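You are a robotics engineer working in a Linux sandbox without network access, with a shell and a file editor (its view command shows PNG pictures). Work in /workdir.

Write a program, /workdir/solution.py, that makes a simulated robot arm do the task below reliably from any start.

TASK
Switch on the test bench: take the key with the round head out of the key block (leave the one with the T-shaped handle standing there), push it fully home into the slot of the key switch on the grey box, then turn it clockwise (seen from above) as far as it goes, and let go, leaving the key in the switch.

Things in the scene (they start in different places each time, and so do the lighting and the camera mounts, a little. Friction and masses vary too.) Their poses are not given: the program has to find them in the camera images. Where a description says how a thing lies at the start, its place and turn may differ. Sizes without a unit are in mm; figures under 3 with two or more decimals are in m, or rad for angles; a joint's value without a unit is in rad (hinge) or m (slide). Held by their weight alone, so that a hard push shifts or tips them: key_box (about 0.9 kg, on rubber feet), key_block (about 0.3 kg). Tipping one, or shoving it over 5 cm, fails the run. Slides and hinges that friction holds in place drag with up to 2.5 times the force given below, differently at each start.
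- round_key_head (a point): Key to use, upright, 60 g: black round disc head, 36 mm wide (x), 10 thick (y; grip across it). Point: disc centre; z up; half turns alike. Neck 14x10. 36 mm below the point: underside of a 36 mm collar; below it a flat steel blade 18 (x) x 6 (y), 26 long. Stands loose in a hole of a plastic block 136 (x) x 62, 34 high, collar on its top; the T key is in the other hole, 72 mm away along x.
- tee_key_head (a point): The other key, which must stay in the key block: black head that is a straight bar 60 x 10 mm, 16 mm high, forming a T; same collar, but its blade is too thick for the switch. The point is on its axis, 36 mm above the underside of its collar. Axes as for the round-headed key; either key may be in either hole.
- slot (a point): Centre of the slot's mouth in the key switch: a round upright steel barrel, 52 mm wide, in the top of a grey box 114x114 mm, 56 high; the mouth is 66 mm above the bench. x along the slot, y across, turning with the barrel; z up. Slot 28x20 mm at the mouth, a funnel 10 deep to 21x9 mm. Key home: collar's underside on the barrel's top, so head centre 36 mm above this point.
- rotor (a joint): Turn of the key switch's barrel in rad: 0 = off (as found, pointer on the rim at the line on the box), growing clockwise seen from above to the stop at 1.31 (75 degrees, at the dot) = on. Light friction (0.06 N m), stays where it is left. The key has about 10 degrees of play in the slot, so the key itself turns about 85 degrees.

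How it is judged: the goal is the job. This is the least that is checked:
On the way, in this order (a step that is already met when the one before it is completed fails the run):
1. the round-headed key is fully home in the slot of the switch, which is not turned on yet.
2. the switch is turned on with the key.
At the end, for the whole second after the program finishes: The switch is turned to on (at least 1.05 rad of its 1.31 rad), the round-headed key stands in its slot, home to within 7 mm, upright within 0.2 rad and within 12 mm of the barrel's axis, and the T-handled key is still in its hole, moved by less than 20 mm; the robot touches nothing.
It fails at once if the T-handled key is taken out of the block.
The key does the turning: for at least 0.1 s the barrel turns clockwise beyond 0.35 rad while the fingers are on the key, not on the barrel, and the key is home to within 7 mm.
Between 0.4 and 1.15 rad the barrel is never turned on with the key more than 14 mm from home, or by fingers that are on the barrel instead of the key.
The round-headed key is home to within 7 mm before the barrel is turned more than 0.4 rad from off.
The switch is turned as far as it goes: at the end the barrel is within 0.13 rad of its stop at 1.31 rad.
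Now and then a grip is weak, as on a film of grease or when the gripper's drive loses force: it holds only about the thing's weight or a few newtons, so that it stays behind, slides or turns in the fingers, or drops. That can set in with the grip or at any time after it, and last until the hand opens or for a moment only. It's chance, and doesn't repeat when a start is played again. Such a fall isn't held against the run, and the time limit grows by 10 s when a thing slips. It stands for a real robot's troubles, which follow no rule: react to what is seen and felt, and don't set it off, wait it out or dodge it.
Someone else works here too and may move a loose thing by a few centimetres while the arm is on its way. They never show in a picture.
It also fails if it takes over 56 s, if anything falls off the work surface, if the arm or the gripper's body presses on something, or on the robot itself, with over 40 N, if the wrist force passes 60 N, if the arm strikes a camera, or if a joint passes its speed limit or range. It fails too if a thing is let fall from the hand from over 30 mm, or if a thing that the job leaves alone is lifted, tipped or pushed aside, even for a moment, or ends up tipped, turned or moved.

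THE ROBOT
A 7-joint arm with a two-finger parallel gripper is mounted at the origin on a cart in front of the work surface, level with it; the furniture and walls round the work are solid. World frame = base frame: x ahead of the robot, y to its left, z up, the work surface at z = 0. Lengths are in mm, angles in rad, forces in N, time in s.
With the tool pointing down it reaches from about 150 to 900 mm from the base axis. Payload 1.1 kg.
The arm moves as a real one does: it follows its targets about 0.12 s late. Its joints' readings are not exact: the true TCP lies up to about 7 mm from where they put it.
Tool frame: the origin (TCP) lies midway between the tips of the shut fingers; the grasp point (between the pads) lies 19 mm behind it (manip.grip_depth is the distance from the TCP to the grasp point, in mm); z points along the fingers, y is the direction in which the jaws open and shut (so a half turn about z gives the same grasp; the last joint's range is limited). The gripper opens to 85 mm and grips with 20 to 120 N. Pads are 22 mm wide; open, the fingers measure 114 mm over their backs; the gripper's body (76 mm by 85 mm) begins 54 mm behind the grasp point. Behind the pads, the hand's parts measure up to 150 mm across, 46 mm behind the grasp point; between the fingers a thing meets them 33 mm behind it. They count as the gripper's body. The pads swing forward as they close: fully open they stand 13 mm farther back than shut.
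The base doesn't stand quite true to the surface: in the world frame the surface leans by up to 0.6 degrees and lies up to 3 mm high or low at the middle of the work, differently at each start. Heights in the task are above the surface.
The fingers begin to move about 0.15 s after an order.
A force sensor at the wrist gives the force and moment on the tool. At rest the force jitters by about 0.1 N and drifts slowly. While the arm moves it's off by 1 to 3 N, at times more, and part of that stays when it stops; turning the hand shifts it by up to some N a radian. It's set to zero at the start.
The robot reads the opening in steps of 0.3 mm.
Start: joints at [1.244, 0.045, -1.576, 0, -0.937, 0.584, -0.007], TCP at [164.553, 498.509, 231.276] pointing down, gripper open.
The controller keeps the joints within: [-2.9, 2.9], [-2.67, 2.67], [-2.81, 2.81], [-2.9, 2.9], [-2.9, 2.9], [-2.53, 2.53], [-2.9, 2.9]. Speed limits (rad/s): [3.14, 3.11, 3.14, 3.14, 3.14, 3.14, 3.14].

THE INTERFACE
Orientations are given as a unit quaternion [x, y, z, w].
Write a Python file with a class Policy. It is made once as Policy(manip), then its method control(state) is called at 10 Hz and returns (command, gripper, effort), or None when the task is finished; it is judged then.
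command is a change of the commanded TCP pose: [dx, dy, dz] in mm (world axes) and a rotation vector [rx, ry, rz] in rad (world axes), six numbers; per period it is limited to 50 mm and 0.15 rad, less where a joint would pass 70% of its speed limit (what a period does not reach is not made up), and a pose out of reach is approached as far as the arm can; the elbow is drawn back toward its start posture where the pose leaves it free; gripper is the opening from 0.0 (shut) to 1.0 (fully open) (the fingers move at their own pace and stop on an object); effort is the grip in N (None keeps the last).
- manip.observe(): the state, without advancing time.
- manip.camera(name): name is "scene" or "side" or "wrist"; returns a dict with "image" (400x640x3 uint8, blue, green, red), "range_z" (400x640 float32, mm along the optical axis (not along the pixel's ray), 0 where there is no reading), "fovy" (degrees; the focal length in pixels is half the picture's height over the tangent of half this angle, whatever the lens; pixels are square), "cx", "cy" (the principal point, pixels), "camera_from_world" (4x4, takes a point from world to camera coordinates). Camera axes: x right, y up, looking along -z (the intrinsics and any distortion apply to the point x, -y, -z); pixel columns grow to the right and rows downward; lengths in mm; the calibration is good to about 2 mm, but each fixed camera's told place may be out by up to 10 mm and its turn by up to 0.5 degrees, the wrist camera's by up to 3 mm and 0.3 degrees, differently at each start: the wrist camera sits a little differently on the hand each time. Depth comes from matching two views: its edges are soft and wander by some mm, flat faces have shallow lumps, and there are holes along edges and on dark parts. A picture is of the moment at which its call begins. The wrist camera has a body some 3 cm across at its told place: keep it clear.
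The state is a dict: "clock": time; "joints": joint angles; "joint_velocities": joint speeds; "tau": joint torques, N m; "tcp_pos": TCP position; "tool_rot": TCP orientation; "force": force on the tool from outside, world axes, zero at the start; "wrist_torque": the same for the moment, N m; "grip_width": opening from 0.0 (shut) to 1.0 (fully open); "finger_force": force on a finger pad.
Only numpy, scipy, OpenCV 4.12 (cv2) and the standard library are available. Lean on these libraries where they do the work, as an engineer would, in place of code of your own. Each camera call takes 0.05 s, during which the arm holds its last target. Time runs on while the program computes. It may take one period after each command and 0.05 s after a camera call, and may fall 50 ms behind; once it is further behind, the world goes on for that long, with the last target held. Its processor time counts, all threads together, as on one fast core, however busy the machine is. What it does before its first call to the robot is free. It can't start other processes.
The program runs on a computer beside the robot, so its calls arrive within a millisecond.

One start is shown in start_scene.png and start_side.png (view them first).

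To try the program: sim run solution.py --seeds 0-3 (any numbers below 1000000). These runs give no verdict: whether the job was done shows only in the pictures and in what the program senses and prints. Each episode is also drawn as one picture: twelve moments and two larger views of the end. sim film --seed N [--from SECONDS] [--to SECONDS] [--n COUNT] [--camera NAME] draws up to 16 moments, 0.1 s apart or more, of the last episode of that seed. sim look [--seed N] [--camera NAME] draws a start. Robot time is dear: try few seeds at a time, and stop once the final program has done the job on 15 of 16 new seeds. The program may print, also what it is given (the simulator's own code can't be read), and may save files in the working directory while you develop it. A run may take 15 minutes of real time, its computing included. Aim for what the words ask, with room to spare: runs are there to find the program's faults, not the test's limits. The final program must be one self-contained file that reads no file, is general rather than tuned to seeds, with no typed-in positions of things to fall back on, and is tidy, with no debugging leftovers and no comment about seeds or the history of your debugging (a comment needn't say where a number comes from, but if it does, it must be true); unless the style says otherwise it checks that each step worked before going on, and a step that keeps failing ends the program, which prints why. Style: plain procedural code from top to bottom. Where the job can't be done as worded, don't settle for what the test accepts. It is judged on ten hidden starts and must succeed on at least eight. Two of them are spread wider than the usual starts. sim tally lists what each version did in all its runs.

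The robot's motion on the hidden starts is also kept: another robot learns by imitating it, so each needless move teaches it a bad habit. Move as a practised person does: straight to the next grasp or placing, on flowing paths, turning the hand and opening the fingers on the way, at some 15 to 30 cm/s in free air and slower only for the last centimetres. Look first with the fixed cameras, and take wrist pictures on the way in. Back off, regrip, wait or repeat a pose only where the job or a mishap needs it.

View /workdir/start_scene.png

View /workdir/start_side.png

```bash
cd /workdir; ls -la; sim --help; sim run --help; sim look --help; sim film --help; nproc; python3 -c "import cv2,scipy,numpy;print(cv2.__version__,scipy.__version__,numpy.__version__)"
```

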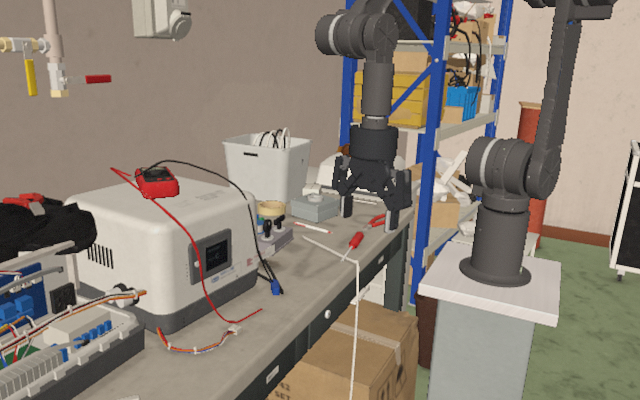

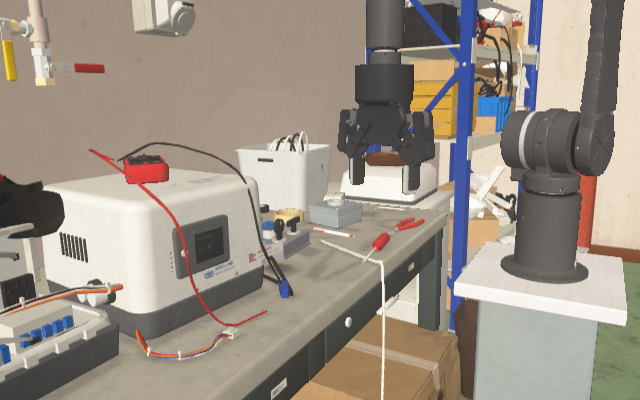

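```text
total 720
drwxr-xr-x  3 agent agent   4096 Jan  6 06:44 .
drwxr-xr-x 23 root  root    4096 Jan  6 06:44 ..
drwxr-xr-x  2 agent agent   4096 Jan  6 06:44 pics
-rw-r--r--  1 agent agent 393321 Jan  1  1970 start_scene.png
-rw-r--r--  1 agent agent 325514 Jan  1  1970 start_side.png
usage: sim [-h] {run,look,film,tally} ...

positional arguments:
  {run,look,film,tally}

options:
  -h, --help            show this help message and exit
usage: sim run [-h] [--seeds SEEDS] [--film] program

positional arguments:
  program

options:
  -h, --help     show this help message and exit
  --seeds SEEDS
  --film
usage: sim look [-h] [--seed SEED] [--camera CAMERA]

options:
  -h, --help       show this help message and exit
  --seed SEED
  --camera CAMERA
usage: sim film [-h] [--seed SEED] [--from START] [--to STOP] [--n N]
                [--camera CAMERA]

options:
  -h, --help       show this help message and exit
  --seed SEED
  --from START
  --to STOP
  --n N
  --camera CAMERA
4
4.12.0 1.16.1 2.3.5
```

```bash
cd /workdir; mkdir -p d; cat > dump.py <<'E'
import numpy as np, pickle, time, os
class Policy:
    def __init__(s,m):
        s.m=m
    def control(s,st):
        m=s.m
        d={n:m.camera(n) for n in ("scene","side","wrist")}
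        d['st']=st
        k=len(os.listdir('d'))
        pickle.dump(d,open(f'd/s{k}.pkl','wb'))
        np.set_printoptions(precision=3,suppress=True)
        print(k,st,m.grip_depth,[a for a in dir(m) if a[0]!='_'])
        for n in ("scene","side","wrist"):
            c=d[n]; print(n,{a:b for a,b in c.items() if a not in('image','range_z','camera_from_world')}); print(np.linalg.inv(c['camera_from_world']))
        return None
E
sim run dump.py --seeds 0-7; ls pics d
```

```text
seed 0: ran (1.45 s)
  peaks (forces smoothed over 0.04 s; joint_speed as a share of its limit): {'wrist_N': 0.07, 'joint_speed': 0.0}
  printed:
    3 {'clock': 0.0, 'joints': array([ 1.244,  0.045, -1.577,  0.   , -0.937,  0.584, -0.007]), 'joint_velocities': array([-0.001, -0.   , -0.001,  0.   ,  0.001,  0.001, -0.   ]), 'tau': array([ -0.038, -29.542,  26.809,  -0.716,   1.512,   0.013,   0.004]), 'tcp_pos': array([164.399, 498.153, 230.599]), 'tool_rot': array([ 0.81 ,  0.586, -0.001,  0.   ]), 'force': array([0., 0., 0.]), 'wrist_torque': array([-0.004, -0.003, -0.006]), 'finger_force': 0.0, 'grip_width': 1.0012177985948476} 18.700000000000003 ['MotionError', 'camera', 'grip_depth', 'observe']
    scene {'fovy': 44.360015018493094, 'cx': 310.1558958388719, 'cy': 196.87292679107247}
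    [[  -0.897    0.105   -0.429 -101.22 ]
     [  -0.441   -0.27     0.856 1213.84 ]
     [  -0.026    0.957    0.288  502.6  ]
     [   0.       0.       0.       1.   ]]
    side {'fovy': 44.239250734404756, 'cx': 322.54038921155814, 'cy': 197.79875056440318}
    [[  -0.869    0.085   -0.488 -109.404]
     [  -0.495   -0.18     0.85  1109.404]
     [  -0.016    0.98     0.198  349.015]
     [   0.       0.       0.       1.   ]]
    wrist {'fovy': 53.46587217850735, 'cx': 322.70757667737274, 'cy': 192.40474128822612}
    [[  0.949   0.297   0.102 210.762]
     [ -0.314   0.898   0.309 571.53 ]
     [  0.001  -0.326   0.946 373.571]
     [  0.      0.      0.      1.   ]]
seed 1: ran (1.45 s)
  peaks (forces smoothed over 0.04 s; joint_speed as a share of its limit): {'wrist_N': 0.05, 'joint_speed': 0.0}
  printed:
    1 {'clock': 0.0, 'joints': array([ 1.245,  0.045, -1.577,  0.   , -0.937,  0.584, -0.008]), 'joint_velocities': array([-0.001, -0.   ,  0.001,  0.   , -0.   , -0.   ,  0.001]), 'tau': array([ -0.192, -29.227,  21.415,  -0.736,   1.55 ,  -0.002,   0.003]), 'tcp_pos': array([164.39 , 498.138, 230.585]), 'tool_rot': array([ 0.81 ,  0.586, -0.001,  0.   ]), 'force': array([0., 0., 0.]), 'wrist_torque': array([ 0.006, -0.014,  0.004]), 'finger_force': 0.0, 'grip_width': 1.0012177985948476} 18.700000000000003 ['MotionError', 'camera', 'grip_depth', 'observe']
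    scene {'fovy': 44.360015018493094, 'cx': 310.1558958388719, 'cy': 196.87292679107247}
    [[  -0.883    0.138   -0.449  -79.316]
     [  -0.47    -0.255    0.845 1236.442]
     [   0.002    0.957    0.289  496.226]
     [   0.       0.       0.       1.   ]]
    side {'fovy': 44.239250734404756, 'cx': 322.54038921155814, 'cy': 197.79875056440318}
    [[  -0.878    0.105   -0.467  -88.736]
     [  -0.479   -0.19     0.857 1116.105]
     [   0.001    0.976    0.217  368.208]
     [   0.       0.       0.       1.   ]]
    wrist {'fovy': 53.46587217850735, 'cx': 322.70757667737274, 'cy': 192.40474128822612}
    [[  0.949   0.297   0.102 210.758]
     [ -0.314   0.898   0.309 571.523]
     [  0.001  -0.326   0.946 373.559]
     [  0.      0.      0.      1.   ]]
seed 2: ran (1.45 s)
  peaks (forces smoothed over 0.04 s; joint_speed as a share of its limit): {'wrist_N': 0.03, 'joint_speed': 0.0}
  printed:
    0 {'clock': 0.0, 'joints': array([ 1.245,  0.045, -1.577,  0.   , -0.937,  0.584, -0.007]), 'joint_velocities': array([ 0.001,  0.   ,  0.   , -0.   , -0.   , -0.   ,  0.   ]), 'tau': array([ -0.   , -29.608,  21.357,  -0.71 ,   1.504,   0.018,  -0.001]), 'tcp_pos': array([164.389, 498.139, 230.584]), 'tool_rot': array([ 0.81 ,  0.586, -0.001,  0.   ]), 'force': array([0., 0., 0.]), 'wrist_torque': array([ 0.002,  0.008, -0.004]), 'finger_force': 0.0, 'grip_width': 1.0012177985948476} 18.700000000000003 ['MotionError', 'camera', 'grip_depth', 'observe']
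    scene {'fovy': 44.360015018493094, 'cx': 310.1558958388719, 'cy': 196.87292679107247}
    [[  -0.887    0.134   -0.443 -108.135]
     [  -0.462   -0.264    0.846 1216.066]
     [  -0.003    0.955    0.296  504.387]
     [   0.       0.       0.       1.   ]]
    side {'fovy': 44.239250734404756, 'cx': 322.54038921155814, 'cy': 197.79875056440318}
    [[  -0.865    0.075   -0.497  -86.219]
     [  -0.501   -0.193    0.843 1110.803]
     [  -0.033    0.978    0.204  365.535]
     [   0.       0.       0.       1.   ]]
    wrist {'fovy': 53.46587217850735, 'cx': 322.70757667737274, 'cy': 192.40474128822612}
    [[  0.949   0.297   0.102 210.765]
     [ -0.314   0.898   0.309 571.525]
     [  0.001  -0.326   0.946 373.555]
     [  0.      0.      0.      1.   ]]
seed 3: ran (1.45 s)
  peaks (forces smoothed over 0.04 s; joint_speed as a share of its limit): {'wrist_N': 0.02, 'joint_speed': 0.0}
  printed:
    2 {'clock': 0.0, 'joints': array([ 1.244,  0.045, -1.577,  0.   , -0.937,  0.584, -0.007]), 'joint_velocities': array([ 0.   ,  0.   ,  0.001, -0.001, -0.   ,  0.   ,  0.001]), 'tau': array([  0.207, -29.563,  21.364,  -0.674,   1.508,   0.016,   0.004]), 'tcp_pos': array([164.397, 498.14 , 230.583]), 'tool_rot': array([ 0.81 ,  0.586, -0.001,  0.   ]), 'force': array([0., 0., 0.]), 'wrist_torque': array([-0.004, -0.006, -0.009]), 'finger_force': 0.0, 'grip_width': 1.0012177985948476} 18.700000000000003 ['MotionError', 'camera', 'grip_depth', 'observe']
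    scene {'fovy': 44.360015018493094, 'cx': 310.1558958388719, 'cy': 196.87292679107247}
    [[  -0.883    0.139   -0.449 -101.351]
     [  -0.47    -0.237    0.85  1230.684]
     [   0.012    0.961    0.275  496.917]
     [   0.       0.       0.       1.   ]]
    side {'fovy': 44.239250734404756, 'cx': 322.54038921155814, 'cy': 197.79875056440318}
    [[  -0.856    0.12    -0.503 -113.443]
     [  -0.517   -0.161    0.841 1111.628]
     [   0.02     0.98     0.2    351.138]
     [   0.       0.       0.       1.   ]]
    wrist {'fovy': 53.46587217850735, 'cx': 322.70757667737274, 'cy': 192.40474128822612}
    [[  0.949   0.297   0.102 210.766]
     [ -0.314   0.898   0.309 571.522]
     [  0.001  -0.326   0.946 373.558]
     [  0.      0.      0.      1.   ]]
seed 4: ran (1.45 s)
  peaks (forces smoothed over 0.04 s; joint_speed as a share of its limit): {'wrist_N': 0.03, 'joint_speed': 0.0}
  printed:
    4 {'clock': 0.0, 'joints': array([ 1.245,  0.045, -1.577,  0.   , -0.937,  0.584, -0.008]), 'joint_velocities': array([-0.   , -0.   , -0.   ,  0.   ,  0.001,  0.   ,  0.   ]), 'tau': array([ -0.131, -22.745,  21.412,  -0.728,   1.549,   0.001,  -0.002]), 'tcp_pos': array([164.389, 498.14 , 230.585]), 'tool_rot': array([ 0.81 ,  0.586, -0.001,  0.   ]), 'force': array([0., 0., 0.]), 'wrist_torque': array([ 0.016, -0.012,  0.017]), 'finger_force': 0.0, 'grip_width': 1.0012177985948476} 18.700000000000003 ['MotionError', 'camera', 'grip_depth', 'observe']
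    scene {'fovy': 44.360015018493094, 'cx': 310.1558958388719, 'cy': 196.87292679107247}
    [[  -0.887    0.15    -0.437  -87.804]
     [  -0.462   -0.254    0.85  1243.288]
     [   0.016    0.955    0.295  521.315]
     [   0.       0.       0.       1.   ]]
    side {'fovy': 44.239250734404756, 'cx': 322.54038921155814, 'cy': 197.79875056440318}
    [[  -0.861    0.13    -0.491  -99.821]
     [  -0.507   -0.156    0.848 1116.459]
     [   0.033    0.979    0.2    369.702]
     [   0.       0.       0.       1.   ]]
    wrist {'fovy': 53.46587217850735, 'cx': 322.70757667737274, 'cy': 192.40474128822612}
    [[  0.949   0.297   0.102 210.759]
     [ -0.314   0.898   0.309 571.522]
     [  0.001  -0.326   0.945 373.558]
     [  0.      0.      0.      1.   ]]
seed 5: ran (1.45 s)
  peaks (forces smoothed over 0.04 s; joint_speed as a share of its limit): {'wrist_N': 0.02, 'joint_speed': 0.0}
  printed:
    5 {'clock': 0.0, 'joints': array([ 1.245,  0.045, -1.577,  0.   , -0.937,  0.584, -0.008]), 'joint_velocities': array([-0.   , -0.001,  0.   , -0.   ,  0.   , -0.001, -0.   ]), 'tau': array([ -0.048, -23.08 ,  21.357,  -0.725,   1.497,   0.019,   0.005]), 'tcp_pos': array([164.395, 498.142, 230.584]), 'tool_rot': array([ 0.81 ,  0.586, -0.001,  0.   ]), 'force': array([0., 0., 0.]), 'wrist_torque': array([-0.001,  0.004,  0.006]), 'finger_force': 0.0, 'grip_width': 1.0012177985948476} 18.700000000000003 ['MotionError', 'camera', 'grip_depth', 'observe']
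    scene {'fovy': 44.360015018493094, 'cx': 310.1558958388719, 'cy': 196.87292679107247}
    [[  -0.881    0.115   -0.459  -94.295]
     [  -0.473   -0.241    0.848 1242.895]
     [  -0.013    0.964    0.267  503.861]
     [   0.       0.       0.       1.   ]]
    side {'fovy': 44.239250734404756, 'cx': 322.54038921155814, 'cy': 197.79875056440318}
    [[  -0.872    0.082   -0.483  -81.943]
     [  -0.489   -0.2      0.849 1103.097]
     [  -0.027    0.976    0.214  359.602]
     [   0.       0.       0.       1.   ]]
    wrist {'fovy': 53.46587217850735, 'cx': 322.70757667737274, 'cy': 192.40474128822612}
    [[  0.949   0.297   0.102 210.763]
     [ -0.314   0.898   0.309 571.526]
     [  0.001  -0.326   0.945 373.554]
     [  0.      0.      0.      1.   ]]
seed 6: ran (1.45 s)
  peaks (forces smoothed over 0.04 s; joint_speed as a share of its limit): {'wrist_N': 0.02, 'joint_speed': 0.0}
  printed:
    6 {'clock': 0.0, 'joints': array([ 1.245,  0.045, -1.577,  0.   , -0.937,  0.584, -0.008]), 'joint_velocities': array([ 0., -0., -0.,  0.,  0., -0.,  0.]), 'tau': array([ -0.172, -29.319,  21.4  ,  -0.738,   1.533,   0.004,   0.001]), 'tcp_pos': array([164.391, 498.135, 230.587]), 'tool_rot': array([ 0.81 ,  0.586, -0.001,  0.   ]), 'force': array([0., 0., 0.]), 'wrist_torque': array([0.007, 0.003, 0.003]), 'finger_force': 0.0, 'grip_width': 1.0012177985948476} 18.700000000000003 ['MotionError', 'camera', 'grip_depth', 'observe']
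    scene {'fovy': 44.360015018493094, 'cx': 310.1558958388719, 'cy': 196.87292679107247}
    [[  -0.889    0.114   -0.443  -79.036]
     [  -0.457   -0.263    0.85  1247.597]
     [  -0.02     0.958    0.286  527.543]
     [   0.       0.       0.       1.   ]]
    side {'fovy': 44.239250734404756, 'cx': 322.54038921155814, 'cy': 197.79875056440318}
    [[  -0.862    0.112   -0.494 -105.801]
     [  -0.506   -0.186    0.842 1108.604]
     [   0.002    0.976    0.217  377.563]
     [   0.       0.       0.       1.   ]]
    wrist {'fovy': 53.46587217850735, 'cx': 322.70757667737274, 'cy': 192.40474128822612}
    [[  0.949   0.297   0.102 210.758]
     [ -0.314   0.898   0.309 571.523]
     [  0.001  -0.326   0.946 373.559]
     [  0.      0.      0.      1.   ]]
seed 7: ran (1.45 s)
  peaks (forces smoothed over 0.04 s; joint_speed as a share of its limit): {'wrist_N': 0.03, 'joint_speed': 0.0}
  printed:
    7 {'clock': 0.0, 'joints': array([ 1.244,  0.045, -1.577,  0.   , -0.937,  0.584, -0.008]), 'joint_velocities': array([-0.   ,  0.   ,  0.001, -0.001,  0.001,  0.001, -0.001]), 'tau': array([  0.069, -29.684,  21.345,  -0.695,   1.491,   0.017,   0.004]), 'tcp_pos': array([164.4  , 498.14 , 230.582]), 'tool_rot': array([ 0.81 ,  0.586, -0.001,  0.   ]), 'force': array([0., 0., 0.]), 'wrist_torque': array([-0.009,  0.006,  0.016]), 'finger_force': 0.0, 'grip_width': 1.0012177985948476} 18.700000000000003 ['MotionError', 'camera', 'grip_depth', 'observe']
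    scene {'fovy': 44.360015018493094, 'cx': 310.1558958388719, 'cy': 196.87292679107247}
    [[  -0.884    0.108   -0.454 -117.886]
     [  -0.467   -0.244    0.85  1222.531]
     [  -0.019    0.964    0.266  497.085]
     [   0.       0.       0.       1.   ]]
    side {'fovy': 44.239250734404756, 'cx': 322.54038921155814, 'cy': 197.79875056440318}
    [[  -0.858    0.108   -0.502 -110.651]
     [  -0.513   -0.156    0.844 1091.509]
     [   0.013    0.982    0.19   343.251]
     [   0.       0.       0.       1.   ]]
    wrist {'fovy': 53.46587217850735, 'cx': 322.70757667737274, 'cy': 192.40474128822612}
    [[  0.949   0.297   0.102 210.764]
     [ -0.314   0.898   0.309 571.521]
     [  0.001  -0.326   0.946 373.555]
     [  0.      0.      0.      1.   ]]
8 run
d:
s0.pkl
s1.pkl
s2.pkl
s3.pkl
s4.pkl
s5.pkl
s6.pkl
s7.pkl

pics:
```

```bash
cd /workdir; cat > v.py <<'E'
import pickle,cv2,numpy as np
rows=[]
for k in range(8):
    d=pickle.load(open(f'd/s{k}.pkl','rb'))
    rows.append(np.hstack([cv2.resize(d[n]['image'][150:290,220:420],None,fx=2.4,fy=2.4,interpolation=cv2.INTER_CUBIC) for n in('scene','side')]))
cv2.imwrite('pics/a.png',np.hstack([np.vstack(rows[:4]),np.vstack(rows[4:])]))
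d=pickle.load(open(f'd/s3.pkl','rb'))
o=[]
for n in('scene','side','wrist'):
    z=d[n]['range_z']; c=cv2.applyColorMap(np.clip(z/(8 if n!='wrist' else 2.5),0,255).astype('u1'),cv2.COLORMAP_TURBO); c[z==0]=0
    o.append(np.hstack([d[n]['image'],c]))
cv2.imwrite('pics/b.png',np.vstack(o))
E
python3 v.py
```

View /workdir/pics/a.png

View /workdir/pics/b.png

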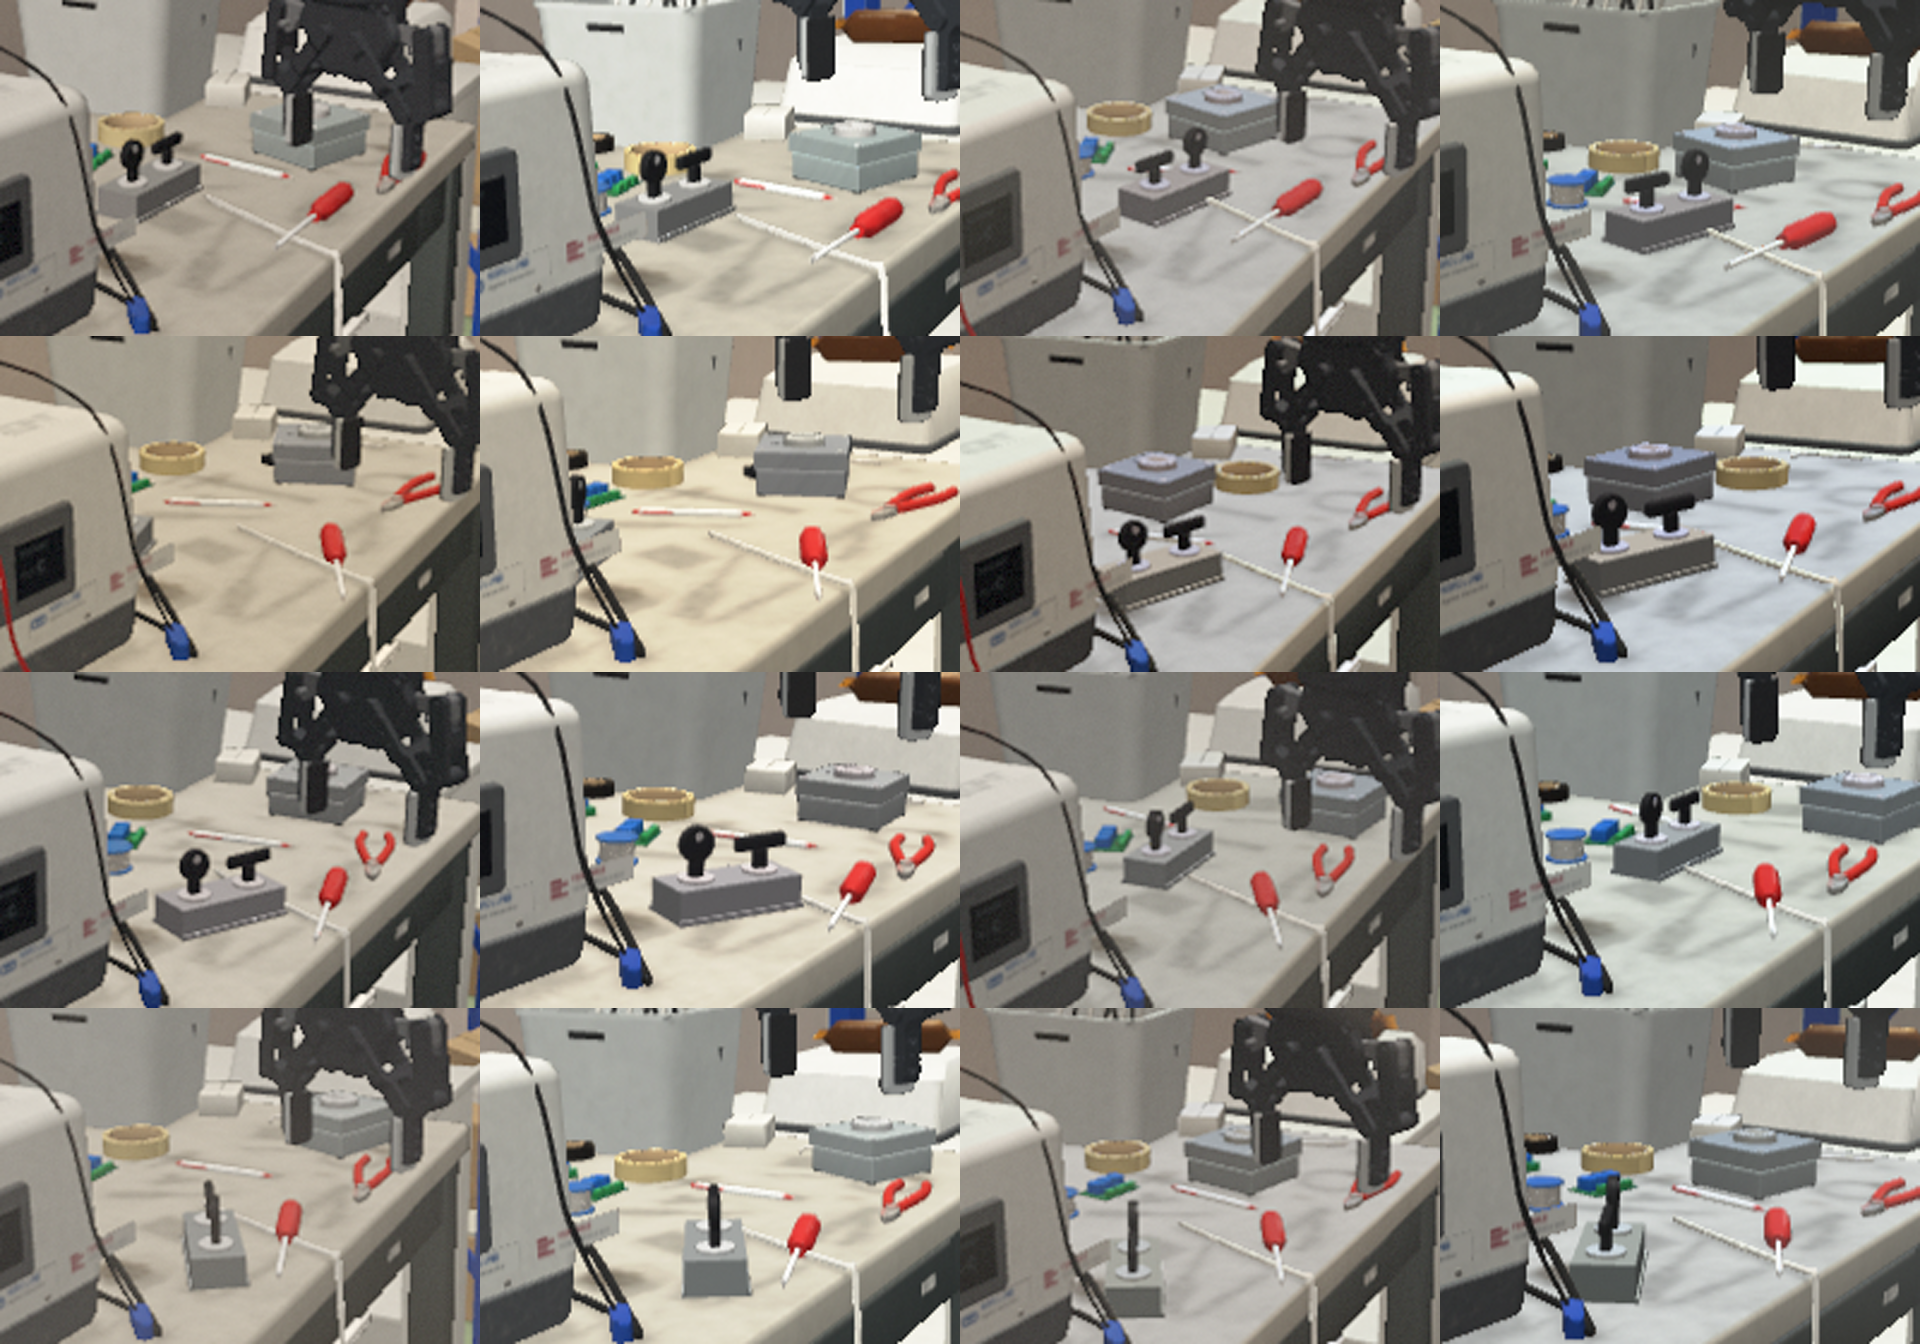

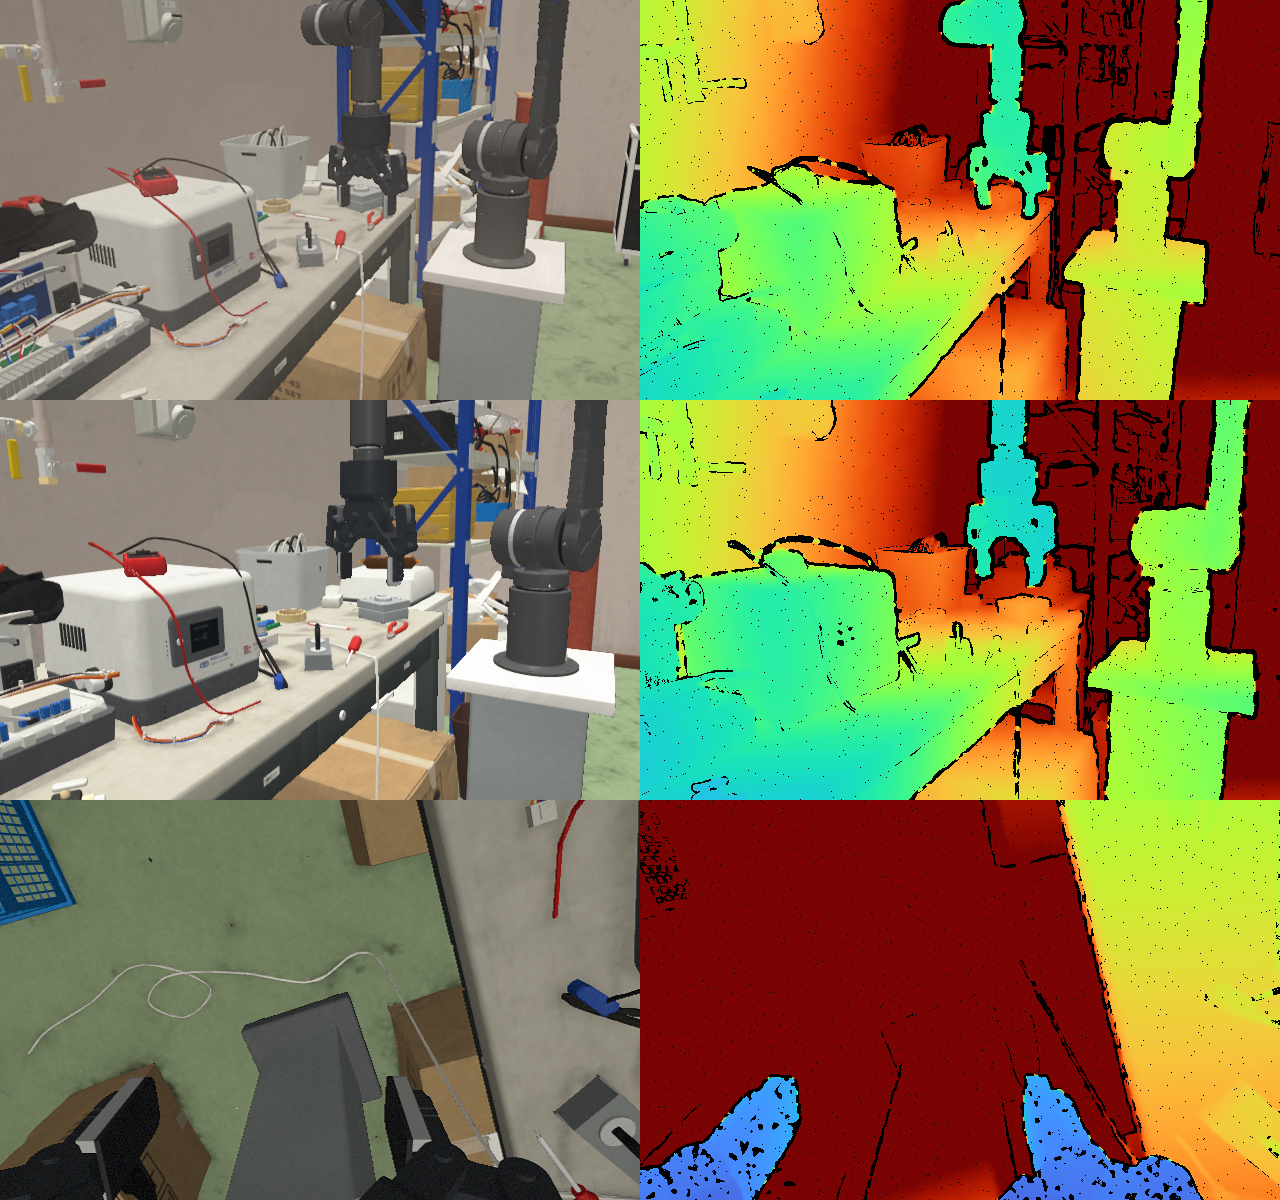

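```bash
cd /workdir; cat > u.py <<'E'
import pickle,cv2,numpy as np
def cloud(c):
    z=c['range_z'];f=200/np.tan(np.radians(c['fovy'])/2)
    v,u=np.mgrid[:400,:640]
    P=np.stack([(u-c['cx'])/f*z,-(v-c['cy'])/f*z,-z],-1)
    T=np.linalg.inv(c['camera_from_world'])
    return P@T[:3,:3].T+T[:3,3],z>0
E
cat > v.py <<'E'
from u import *
o=[]
for k in range(8):
    d=pickle.load(open(f'd/s{k}.pkl','rb'))
    H=np.full((300,400),-50.)
    for n in('scene','side','wrist'):
        P,ok=cloud(d[n]);P=P[ok]
        i=((900-P[:,0])/3).astype(int);j=((700-P[:,1])/3).astype(int)
        m=(i>=0)&(i<300)&(j>=0)&(j<400)&(P[:,2]<400)
        np.maximum.at(H,(i[m],j[m]),P[m,2])
    c=cv2.applyColorMap(np.clip((H+20)*1.6,0,255).astype('u1'),cv2.COLORMAP_TURBO);c[H<=-50]=0
    c=cv2.resize(c,None,fx=1.2,fy=1.2,interpolation=0)
    for x in range(0,900,100): cv2.putText(c,str(x),(0,int((900-x)*.4)),0,.3,(255,255,255)); c[int((900-x)*.4)-1,::6]=255
    for y in range(-400,700,100): cv2.putText(c,str(y),(int((700-y)*.4),355),0,.3,(255,255,255)); c[::6,int((700-y)*.4)]=255
    o.append(c)
cv2.imwrite('pics/a.png',np.vstack([np.hstack(o[:4]),np.hstack(o[4:])]))
cv2.imwrite('pics/b.png',cv2.resize(o[2],None,fx=2.5,fy=2.5,interpolation=0))
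E
python3 v.py
```

View /workdir/pics/a.png

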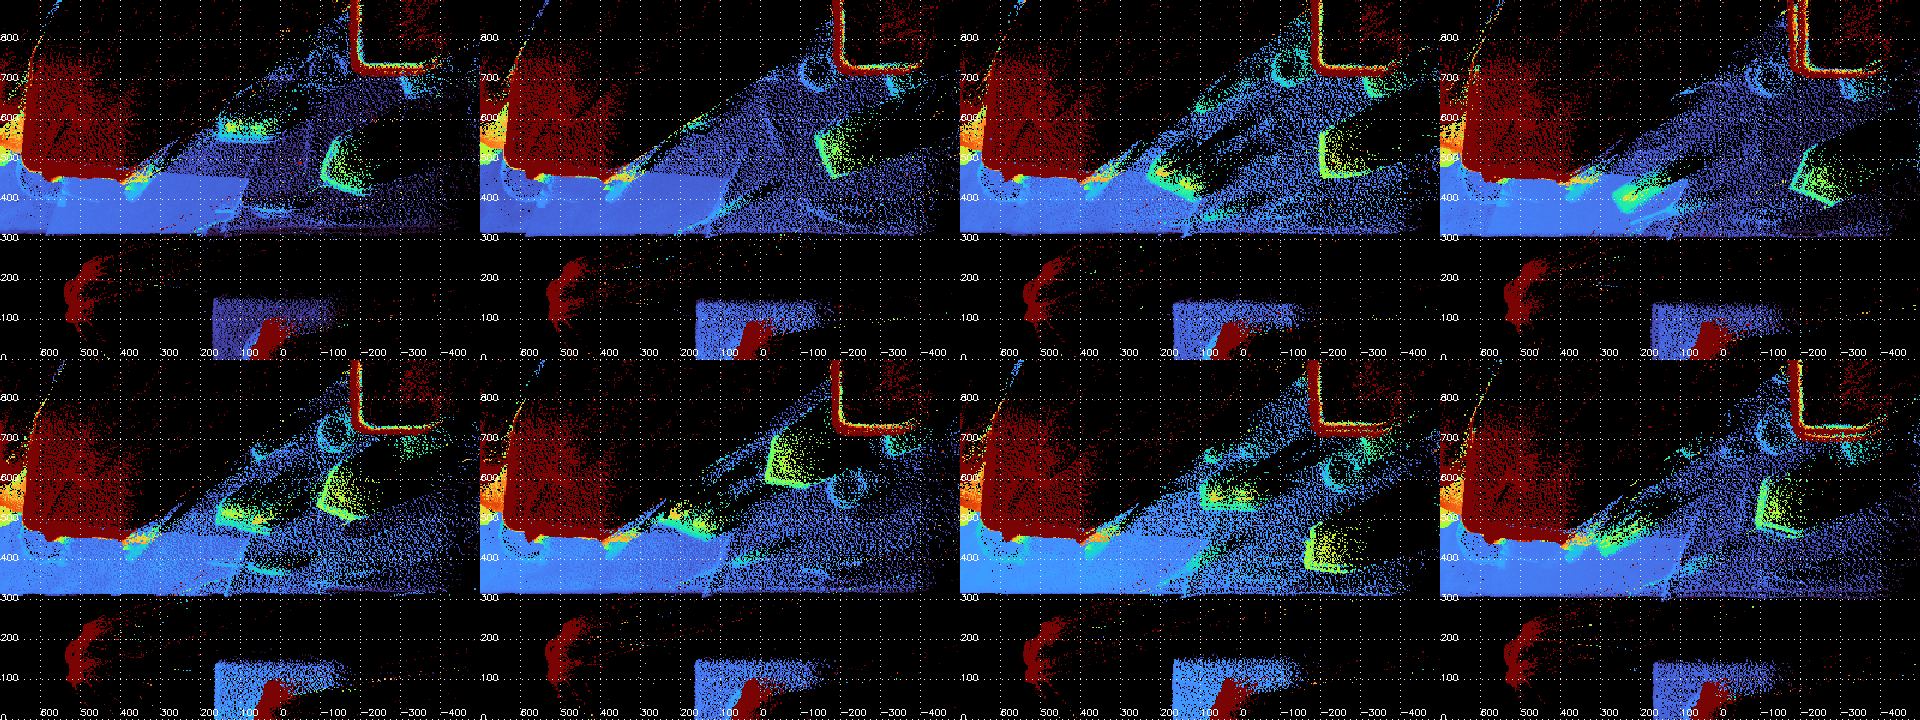

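```bash
cd /workdir; mkdir -p e; cat > ex.py <<'E'
import numpy as np, pickle, time, os
from scipy.spatial.transform import Rotation as R
class Policy:
    def __init__(s,m):
        s.m=m; s.g=s.run(); s.log=[]
    def control(s,st):
        s.st=st
        return next(s.g,None)
    def run(s):
        m=s.m; st=s.st
        fx={n:m.camera(n) for n in('scene','side')}
        p=np.array(st['tcp_pos']); yaw=1.252
        for tgt,ty in [((340,330,240),1.57),((500,200,200),1.57),((500,120,130),1.57),((520,-150,140),1.57)]:
            tgt=np.array(tgt,float); n=int(np.linalg.norm(tgt-p)/20)+1
            d=(tgt-p)/n; dy=(ty-yaw)/n
            for i in range(n):
                if i%3==0:
                    o=m.observe(); s.log.append((o,m.camera('wrist')))
                yield [*d,0,0,dy],.5,40
            p=tgt;yaw=ty
        for i in range(6):
            yield [0]*6,.5,40
            o=m.observe();print(o['clock'],o['tcp_pos'],o['force'],o['wrist_torque'])
        o=m.observe(); s.log.append((o,m.camera('wrist')))
        for o,c in s.log: print(round(o['clock'],2),o['tcp_pos'].round(1),o['joints'].round(2),o['force'].round(1),o['wrist_torque'].round(2),round(o['grip_width'],3))
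        pickle.dump((fx,s.log),open(f'e/{os.getpid()}_{time.time_ns()}.pkl','wb'))
E
sim run ex.py --seeds 0-3; ls e pics
```

```text
seed 0: ran (7.25 s)
  peaks (forces smoothed over 0.04 s; joint_speed as a share of its limit): {'wrist_N': 1.26, 'joint_speed': 0.19}
  printed:
    5.4 [ 519.57092855 -143.70988528  140.51796978] [-1.55663821 -0.68463849 -0.94919424] [-0.08463988  0.02380666  0.00527758]
    5.5 [ 519.75467482 -149.13332616  140.42145027] [-1.53032314 -0.42345027 -0.45007984] [-0.03419548  0.04033747  0.00659738]
    5.6 [ 519.70077385 -149.36370324  140.45524164] [-1.41828046 -0.05170016 -0.36189669] [0.00090425 0.02840635 0.00024051]
    5.7 [ 519.82741454 -149.40136805  140.55516174] [-1.44355443  0.25063088 -0.26438315] [-0.00407328  0.04520005 -0.00066691]
    5.8 [ 519.98410652 -149.45060465  140.68328425] [-1.26032674  0.23217075 -0.35513282] [0.00260215 0.0356165  0.00458019]
    5.9 [ 520.09376971 -149.47957626  140.77648042] [-1.22102697  0.14451098 -0.14134319] [0.01327012 0.03099724 0.01227945]
    0.1 [164.4 498.2 230.6] [ 1.24  0.05 -1.58  0.   -0.94  0.58 -0.01] [-0.  -0.1  0. ] [-0.   -0.01 -0.  ] 1.001
    0.45 [189.6 477.8 235.4] [ 1.19  0.01 -1.6   0.   -0.95  0.58 -0.11] [-0.1  0.2  0.5] [-0.    0.02  0.01] 0.774
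    0.8 [230.6 438.8 237.6] [ 1.08 -0.03 -1.64  0.   -0.96  0.57 -0.29] [-1.1  0.5 -0.4] [0.02 0.04 0.01] 0.501
    1.15 [271.4 399.9 239.8] [ 0.97 -0.06 -1.66  0.   -0.97  0.57 -0.48] [-0.5  0.2 -0.2] [ 0.    0.04 -0.01] 0.501
    1.5 [312.3 361.1 242. ] [ 0.85 -0.08 -1.67  0.   -0.98  0.56 -0.67] [-1.   1.  -0.2] [0.03 0.04 0.01] 0.501
    1.65 [328.7 345.5 242.8] [ 0.8  -0.08 -1.67  0.   -0.98  0.56 -0.74] [-1.2  1.2  0.4] [0.04 0.05 0.  ] 0.501
    2.0 [366.5 309.5 238.6] [ 0.69 -0.07 -1.67  0.   -0.98  0.56 -0.88] [-1.4  0.1  0.2] [0.01 0.06 0.01] 0.501
    2.35 [409.  273.1 224.1] [ 0.58 -0.03 -1.66  0.   -0.96  0.55 -0.99] [-1.2  0.1 -0.4] [0.   0.03 0.01] 0.501
    2.7 [453.6 238.  212.9] [ 0.48  0.02 -1.63  0.   -0.93  0.55 -1.1 ] [-1.5  0.8 -0.8] [ 0.01  0.07 -0.  ] 0.501
    2.95 [483.9 214.3 205.3] [ 0.41  0.07 -1.61  0.   -0.92  0.55 -1.16] [-1.2  0.5  0.4] [0.04 0.07 0.01] 0.501
    3.3 [501.2 176.1 178.5] [ 0.33  0.09 -1.64  0.   -0.89  0.52 -1.24] [-1.2 -0.1 -0.6] [-0.01  0.05  0.01] 0.501
    3.65 [500.5 135.7 144.3] [ 0.26  0.09 -1.71  0.   -0.87  0.47 -1.31] [-1.8  0.3 -0.5] [ 0.01  0.04 -0.01] 0.501
    4.0 [503.7  84.8 131.1] [ 0.16  0.08 -1.75  0.   -0.87  0.44 -1.41] [-2.   0.9 -0.4] [0.03 0.05 0.02] 0.501
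    4.35 [508.5  27.1 133.4] [ 0.05  0.08 -1.75  0.   -0.87  0.44 -1.53] [-1.1 -0.4 -0.7] [-0.01  0.03 -0.  ] 0.501
    4.7 [511.  -30.6 136.4] [-0.07  0.08 -1.74  0.   -0.87  0.45 -1.64] [-1.5 -0.3  0.3] [ 0.01  0.05 -0.01] 0.501
    5.05 [514.5 -88.1 138.5] [-0.18  0.1  -1.71  0.   -0.87  0.46 -1.75] [-1.4 -0.  -0.3] [0.01 0.02 0.01] 0.501
    5.9 [ 520.1 -149.5  140.8] [-0.29  0.14 -1.66  0.   -0.86  0.48 -1.86] [-1.2  0.1 -0.1] [0.01 0.03 0.01] 0.501
seed 1: ran (7.25 s)
  peaks (forces smoothed over 0.04 s; joint_speed as a share of its limit): {'wrist_N': 1.22, 'joint_speed': 0.19}
  printed:
    5.4 [ 519.57416769 -143.70178976  140.5274385 ] [ 0.57091482 -1.05233697 -0.13204243] [-0.07831355 -0.01004678 -0.01680718]
    5.5 [ 519.76017677 -149.1180158   140.43296362] [ 0.6044159   0.09297979 -0.00691325] [-0.02299516 -0.00367113  0.00710155]
    5.6 [ 519.70138363 -149.34846383  140.46230009] [ 0.46165069  0.99814204 -0.024501  ] [ 0.00874414 -0.01574704  0.00083853]
    5.7 [ 519.8333319  -149.3913523   140.56501717] [ 0.59837963  0.83021445 -0.04649634] [-0.0030535  -0.01011826 -0.0093689 ]
    5.8 [ 519.98812302 -149.42949556  140.6911732 ] [0.58509269 0.81730532 0.14476333] [ 0.00257694 -0.01537817 -0.00882479]
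    5.9 [ 520.10376826 -149.46757846  140.7922184 ] [0.51154183 0.86896466 0.11858808] [ 0.00233956 -0.00823471 -0.01648018]
    0.1 [164.4 498.1 230.6] [ 1.24  0.05 -1.58  0.   -0.94  0.58 -0.01] [ 0.2 -0.   0.1] [-0.01  0.    0.01] 1.001
    0.45 [189.  476.2 233.4] [ 1.19  0.01 -1.6   0.   -0.95  0.58 -0.11] [-0.3  0.4  0.4] [ 0.01 -0.02  0.01] 0.774
    0.8 [229.8 437.4 235.7] [ 1.08 -0.03 -1.64  0.   -0.96  0.57 -0.29] [0.  0.  0.1] [0.01 0.01 0.  ] 0.501
    1.15 [270.5 398.6 237.9] [ 0.97 -0.06 -1.66  0.   -0.97  0.57 -0.48] [-0.5  0.2 -1. ] [-0.  0.  0.] 0.501
    1.5 [311.2 359.9 240.1] [ 0.85 -0.08 -1.67  0.   -0.98  0.56 -0.67] [ 0.4  0.5 -0.3] [-0. -0.  0.] 0.501
    1.65 [327.6 344.4 240.9] [ 0.8  -0.08 -1.67  0.   -0.98  0.56 -0.74] [-0.3  1.9 -0.1] [0.02 0.01 0.  ] 0.501
    2.0 [365.2 308.5 236.6] [ 0.69 -0.07 -1.67  0.   -0.98  0.56 -0.88] [ 0.6  1.  -0.1] [ 0.01 -0.01 -0.01] 0.501
    2.35 [408.3 272.6 223.1] [ 0.58 -0.03 -1.66  0.   -0.96  0.55 -0.99] [0.7 1.1 0.3] [ 0.01 -0.   -0.01] 0.501
    2.7 [453.2 237.9 212.4] [ 0.48  0.02 -1.63  0.   -0.93  0.55 -1.1 ] [0.4 0.4 0.7] [ 0.    0.01 -0.02] 0.501
    2.95 [483.7 214.3 205.1] [ 0.41  0.07 -1.61  0.   -0.92  0.55 -1.16] [-0.6  0.7  0.3] [0.03 0.02 0.  ] 0.501
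    3.3 [501.2 176.1 178.5] [ 0.33  0.09 -1.64  0.   -0.89  0.52 -1.24] [ 0.3  0.9 -0.4] [ 0.02  0.01 -0.  ] 0.501
    3.65 [500.5 135.7 144.3] [ 0.26  0.09 -1.71  0.   -0.87  0.47 -1.31] [ 0.5  0.9 -0.8] [ 0.   -0.01 -0.01] 0.501
    4.0 [503.7  84.9 131.1] [ 0.16  0.08 -1.75  0.   -0.87  0.44 -1.41] [ 0.4  1.2 -0.6] [-0.   -0.   -0.01] 0.501
    4.35 [508.5  27.1 133.4] [ 0.05  0.08 -1.75  0.   -0.87  0.44 -1.53] [0.9 0.8 0.6] [ 0.02 -0.01  0.02] 0.501
    4.7 [511.  -30.6 136.4] [-0.07  0.08 -1.74  0.   -0.87  0.45 -1.64] [ 1.1  0.1 -0.5] [-0.   -0.    0.03] 0.501
    5.05 [514.5 -88.1 138.5] [-0.18  0.1  -1.71  0.   -0.87  0.46 -1.75] [-0.2  0.7 -0. ] [ 0.01 -0.01  0.02] 0.501
    5.9 [ 520.1 -149.5  140.8] [-0.29  0.14 -1.66  0.   -0.86  0.48 -1.86] [0.5 0.9 0.1] [ 0.   -0.01 -0.02] 0.501
seed 2: ran (7.25 s)
  peaks (forces smoothed over 0.04 s; joint_speed as a share of its limit): {'wrist_N': 1.22, 'joint_speed': 0.19}; upsets: ['key_box was moved 19 mm at 4.8 s']
  printed:
    5.4 [ 519.58721583 -143.69541773  140.53654279] [ 0.0495115  -0.37443867  0.14463046] [-0.1023539  -0.01084805 -0.00117734]
    5.5 [ 519.76287783 -149.12079622  140.43968133] [-0.31992925 -0.34275999 -0.18964415] [-0.04738524  0.00162291  0.00348782]
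    5.6 [ 519.70759991 -149.35271821  140.46689699] [ 0.0243289   0.44794736 -0.1104673 ] [ 0.00445856 -0.01776707  0.00875602]
    5.7 [ 519.83252959 -149.39121853  140.56746138] [0.13564153 0.19579299 0.20982867] [-0.02957383 -0.00375889  0.01199905]
    5.8 [ 519.98779422 -149.43588121  140.69597087] [0.09862704 0.09306697 0.18100322] [-0.00905541 -0.00415987  0.00296827]
    5.9 [ 520.10450696 -149.4666621   140.79137466] [-0.06606126  0.33024497  0.15239447] [0.00216883 0.0055271  0.02566487]
    0.1 [164.4 498.1 230.6] [ 1.24  0.05 -1.58  0.   -0.94  0.58 -0.01] [ 0.1 -0.1 -0.2] [ 0.01 -0.01 -0.  ] 1.001
    0.45 [189.  476.2 233.4] [ 1.19  0.01 -1.6   0.   -0.95  0.58 -0.11] [ 0.2 -0.2 -0.6] [-0.01 -0.   -0.  ] 0.774
    0.8 [229.8 437.4 235.7] [ 1.08 -0.03 -1.64  0.   -0.96  0.57 -0.29] [-0.4  0.1  0.9] [-0.02  0.01 -0.01] 0.501
    1.15 [270.5 398.6 237.9] [ 0.97 -0.06 -1.66  0.   -0.97  0.57 -0.48] [-0.3 -0.4  1. ] [-0.01  0.   -0.  ] 0.501
    1.5 [311.2 359.9 240.1] [ 0.85 -0.08 -1.67  0.   -0.98  0.56 -0.67] [ 0.5 -0.3 -0.7] [-0.01 -0.    0.  ] 0.501
    1.65 [327.6 344.4 240.9] [ 0.8  -0.08 -1.67  0.   -0.98  0.56 -0.74] [-0.4  0.5  0.1] [ 0.02  0.03 -0.02] 0.501
    2.0 [365.2 308.5 236.7] [ 0.69 -0.07 -1.67  0.   -0.98  0.56 -0.88] [-0.8  1.  -0.2] [-0.  0. -0.] 0.501
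    2.35 [408.3 272.6 223.1] [ 0.58 -0.03 -1.66  0.   -0.96  0.55 -0.99] [0.1 0.8 0.1] [ 0.02 -0.01  0.01] 0.501
    2.7 [453.2 237.9 212.4] [ 0.48  0.02 -1.63  0.   -0.93  0.55 -1.1 ] [-0.3 -0.1  0.1] [0.01 0.01 0.02] 0.501
    2.95 [483.7 214.3 205.1] [ 0.41  0.07 -1.61  0.   -0.92  0.55 -1.16] [-0.4  0.   0.3] [ 0.02  0.02 -0.01] 0.501
    3.3 [501.2 176.1 178.5] [ 0.33  0.09 -1.64  0.   -0.89  0.52 -1.24] [ 0.3 -0.5  0.1] [ 0.   -0.    0.02] 0.501
    3.65 [500.5 135.7 144.3] [ 0.26  0.09 -1.71  0.   -0.87  0.47 -1.31] [ 0.1 -0.4 -0.2] [ 0.   -0.01  0.  ] 0.501
    4.0 [503.7  84.9 131.1] [ 0.16  0.08 -1.75  0.   -0.87  0.44 -1.41] [ 0.7  1.1 -0.1] [-0.01 -0.01  0.01] 0.501
    4.35 [508.5  27.1 133.4] [ 0.05  0.08 -1.75  0.   -0.87  0.44 -1.53] [-0.2  0.5 -0.3] [-0.01 -0.   -0.01] 0.501
    4.7 [511.  -30.6 136.4] [-0.07  0.08 -1.74  0.   -0.87  0.45 -1.64] [ 0.2 -0.2  0.8] [ 0.01  0.   -0.  ] 0.501
    5.05 [514.5 -88.1 138.5] [-0.18  0.1  -1.71  0.   -0.87  0.46 -1.75] [-0.6  0.3 -0.3] [-0.    0.    0.01] 0.501
    5.9 [ 520.1 -149.5  140.8] [-0.29  0.14 -1.66  0.   -0.86  0.48 -1.86] [-0.1  0.3  0.2] [0.   0.01 0.03] 0.501
seed 3: ran (7.25 s)
  peaks (forces smoothed over 0.04 s; joint_speed as a share of its limit): {'wrist_N': 1.23, 'joint_speed': 0.19}; upsets: ['key_box was moved 25 mm at 4.5 s']
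  printed:
    5.4 [ 519.57289977 -143.69937582  140.53128656] [ 0.03044569 -1.01518083  0.18476275] [-0.10141701  0.00203646 -0.00283495]
    5.5 [ 519.75892474 -149.11655102  140.44012321] [-0.31791688 -0.48740541 -0.56276029] [-0.04265301 -0.0114789   0.00986983]
    5.6 [ 519.70140396 -149.34996263  140.47659475] [-0.11715274  0.0085617  -0.38671654] [ 0.00125389  0.00078484 -0.01324539]
    5.7 [ 519.8279512  -149.39028889  140.57237622] [-0.14398838  0.26344434 -0.40354039] [-0.00786454 -0.00275432 -0.00144945]
    5.8 [ 519.97818374 -149.43319111  140.69226581] [ 0.11853139  0.11449808 -0.40894728] [ 0.00277517 -0.00655305 -0.0029664 ]
    5.9 [ 520.09079823 -149.46570523  140.78930713] [-0.20165142  0.25796587 -0.29256576] [ 0.00084575 -0.00954734  0.01135879]
    0.1 [164.4 498.1 230.6] [ 1.24  0.05 -1.58  0.   -0.94  0.58 -0.01] [-0.1 -0.  -0. ] [ 0.    0.01 -0.  ] 1.001
    0.45 [189.  476.2 233.4] [ 1.19  0.01 -1.6   0.   -0.95  0.58 -0.11] [-0.6 -0.2 -0.5] [-0.    0.01 -0.  ] 0.774
    0.8 [229.8 437.4 235.7] [ 1.08 -0.03 -1.64  0.   -0.96  0.57 -0.29] [-0.3  0.4 -1.2] [-0.    0.02  0.  ] 0.501
    1.15 [270.5 398.6 237.9] [ 0.97 -0.06 -1.66  0.   -0.97  0.57 -0.48] [-0.6  0.3 -0.5] [ 0.   -0.01 -0.  ] 0.501
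    1.5 [311.2 359.9 240.1] [ 0.85 -0.08 -1.67  0.   -0.98  0.56 -0.67] [-1. -0. -1.] [0.01 0.   0.  ] 0.501
    1.65 [327.6 344.4 240.9] [ 0.8  -0.08 -1.67  0.   -0.98  0.56 -0.74] [-1.2  0.5  0.1] [0.02 0.02 0.01] 0.501
    2.0 [365.2 308.5 236.7] [ 0.69 -0.07 -1.67  0.   -0.98  0.56 -0.88] [-0.6  0.3  0.4] [0.01 0.   0.03] 0.501
    2.35 [408.2 272.6 223.1] [ 0.58 -0.03 -1.66  0.   -0.96  0.55 -0.99] [ 0.1  0.7 -0.3] [0. 0. 0.] 0.501
    2.7 [453.2 237.9 212.4] [ 0.48  0.02 -1.63  0.   -0.93  0.55 -1.1 ] [-0.1  0.4 -1.3] [-0.01  0.    0.01] 0.501
    2.95 [483.7 214.3 205.1] [ 0.41  0.07 -1.61  0.   -0.92  0.55 -1.16] [-0.9  0.1 -0.7] [0.02 0.03 0.01] 0.501
    3.3 [501.2 176.1 178.5] [ 0.33  0.09 -1.64  0.   -0.89  0.52 -1.24] [ 0.1 -0.2 -0.6] [ 0.02 -0.01  0.  ] 0.501
    3.65 [500.5 135.7 144.3] [ 0.26  0.09 -1.71  0.   -0.87  0.47 -1.31] [ 0.  -0.4  0.1] [0.03 0.01 0.01] 0.501
    4.0 [503.7  84.8 131.1] [ 0.16  0.08 -1.75  0.   -0.87  0.44 -1.41] [ 0.1 -0.5  0.2] [ 0.01  0.01 -0.  ] 0.501
    4.35 [508.5  27.1 133.4] [ 0.05  0.08 -1.75  0.   -0.87  0.44 -1.53] [-0.3 -0.5 -0.7] [-0.   -0.01 -0.  ] 0.501
    4.7 [511.  -30.6 136.4] [-0.07  0.08 -1.74  0.   -0.87  0.45 -1.64] [0.1 0.5 0.7] [ 0.02 -0.   -0.01] 0.501
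    5.05 [514.5 -88.1 138.5] [-0.18  0.1  -1.71  0.   -0.87  0.46 -1.75] [ 0.1 -0.2 -0.7] [-0. -0.  0.] 0.501
    5.9 [ 520.1 -149.5  140.8] [-0.29  0.14 -1.66  0.   -0.86  0.48 -1.86] [-0.2  0.3 -0.3] [ 0.   -0.01  0.01] 0.501
seed 0 drawn, picture: /workdir/pics/film_12_0.png
seed 1 drawn, picture: /workdir/pics/film_12_1.png
seed 2 drawn, picture: /workdir/pics/film_12_2.png
seed 3 drawn, picture: /workdir/pics/film_12_3.png
4 run
e:
1031_1799218068640287246.pkl
1032_1799218067887637431.pkl
1034_1799218072534772694.pkl
1035_1799218067252833629.pkl

pics:
a.png
b.png
film_12_0.png
film_12_1.png
film_12_2.png
film_12_3.png
```

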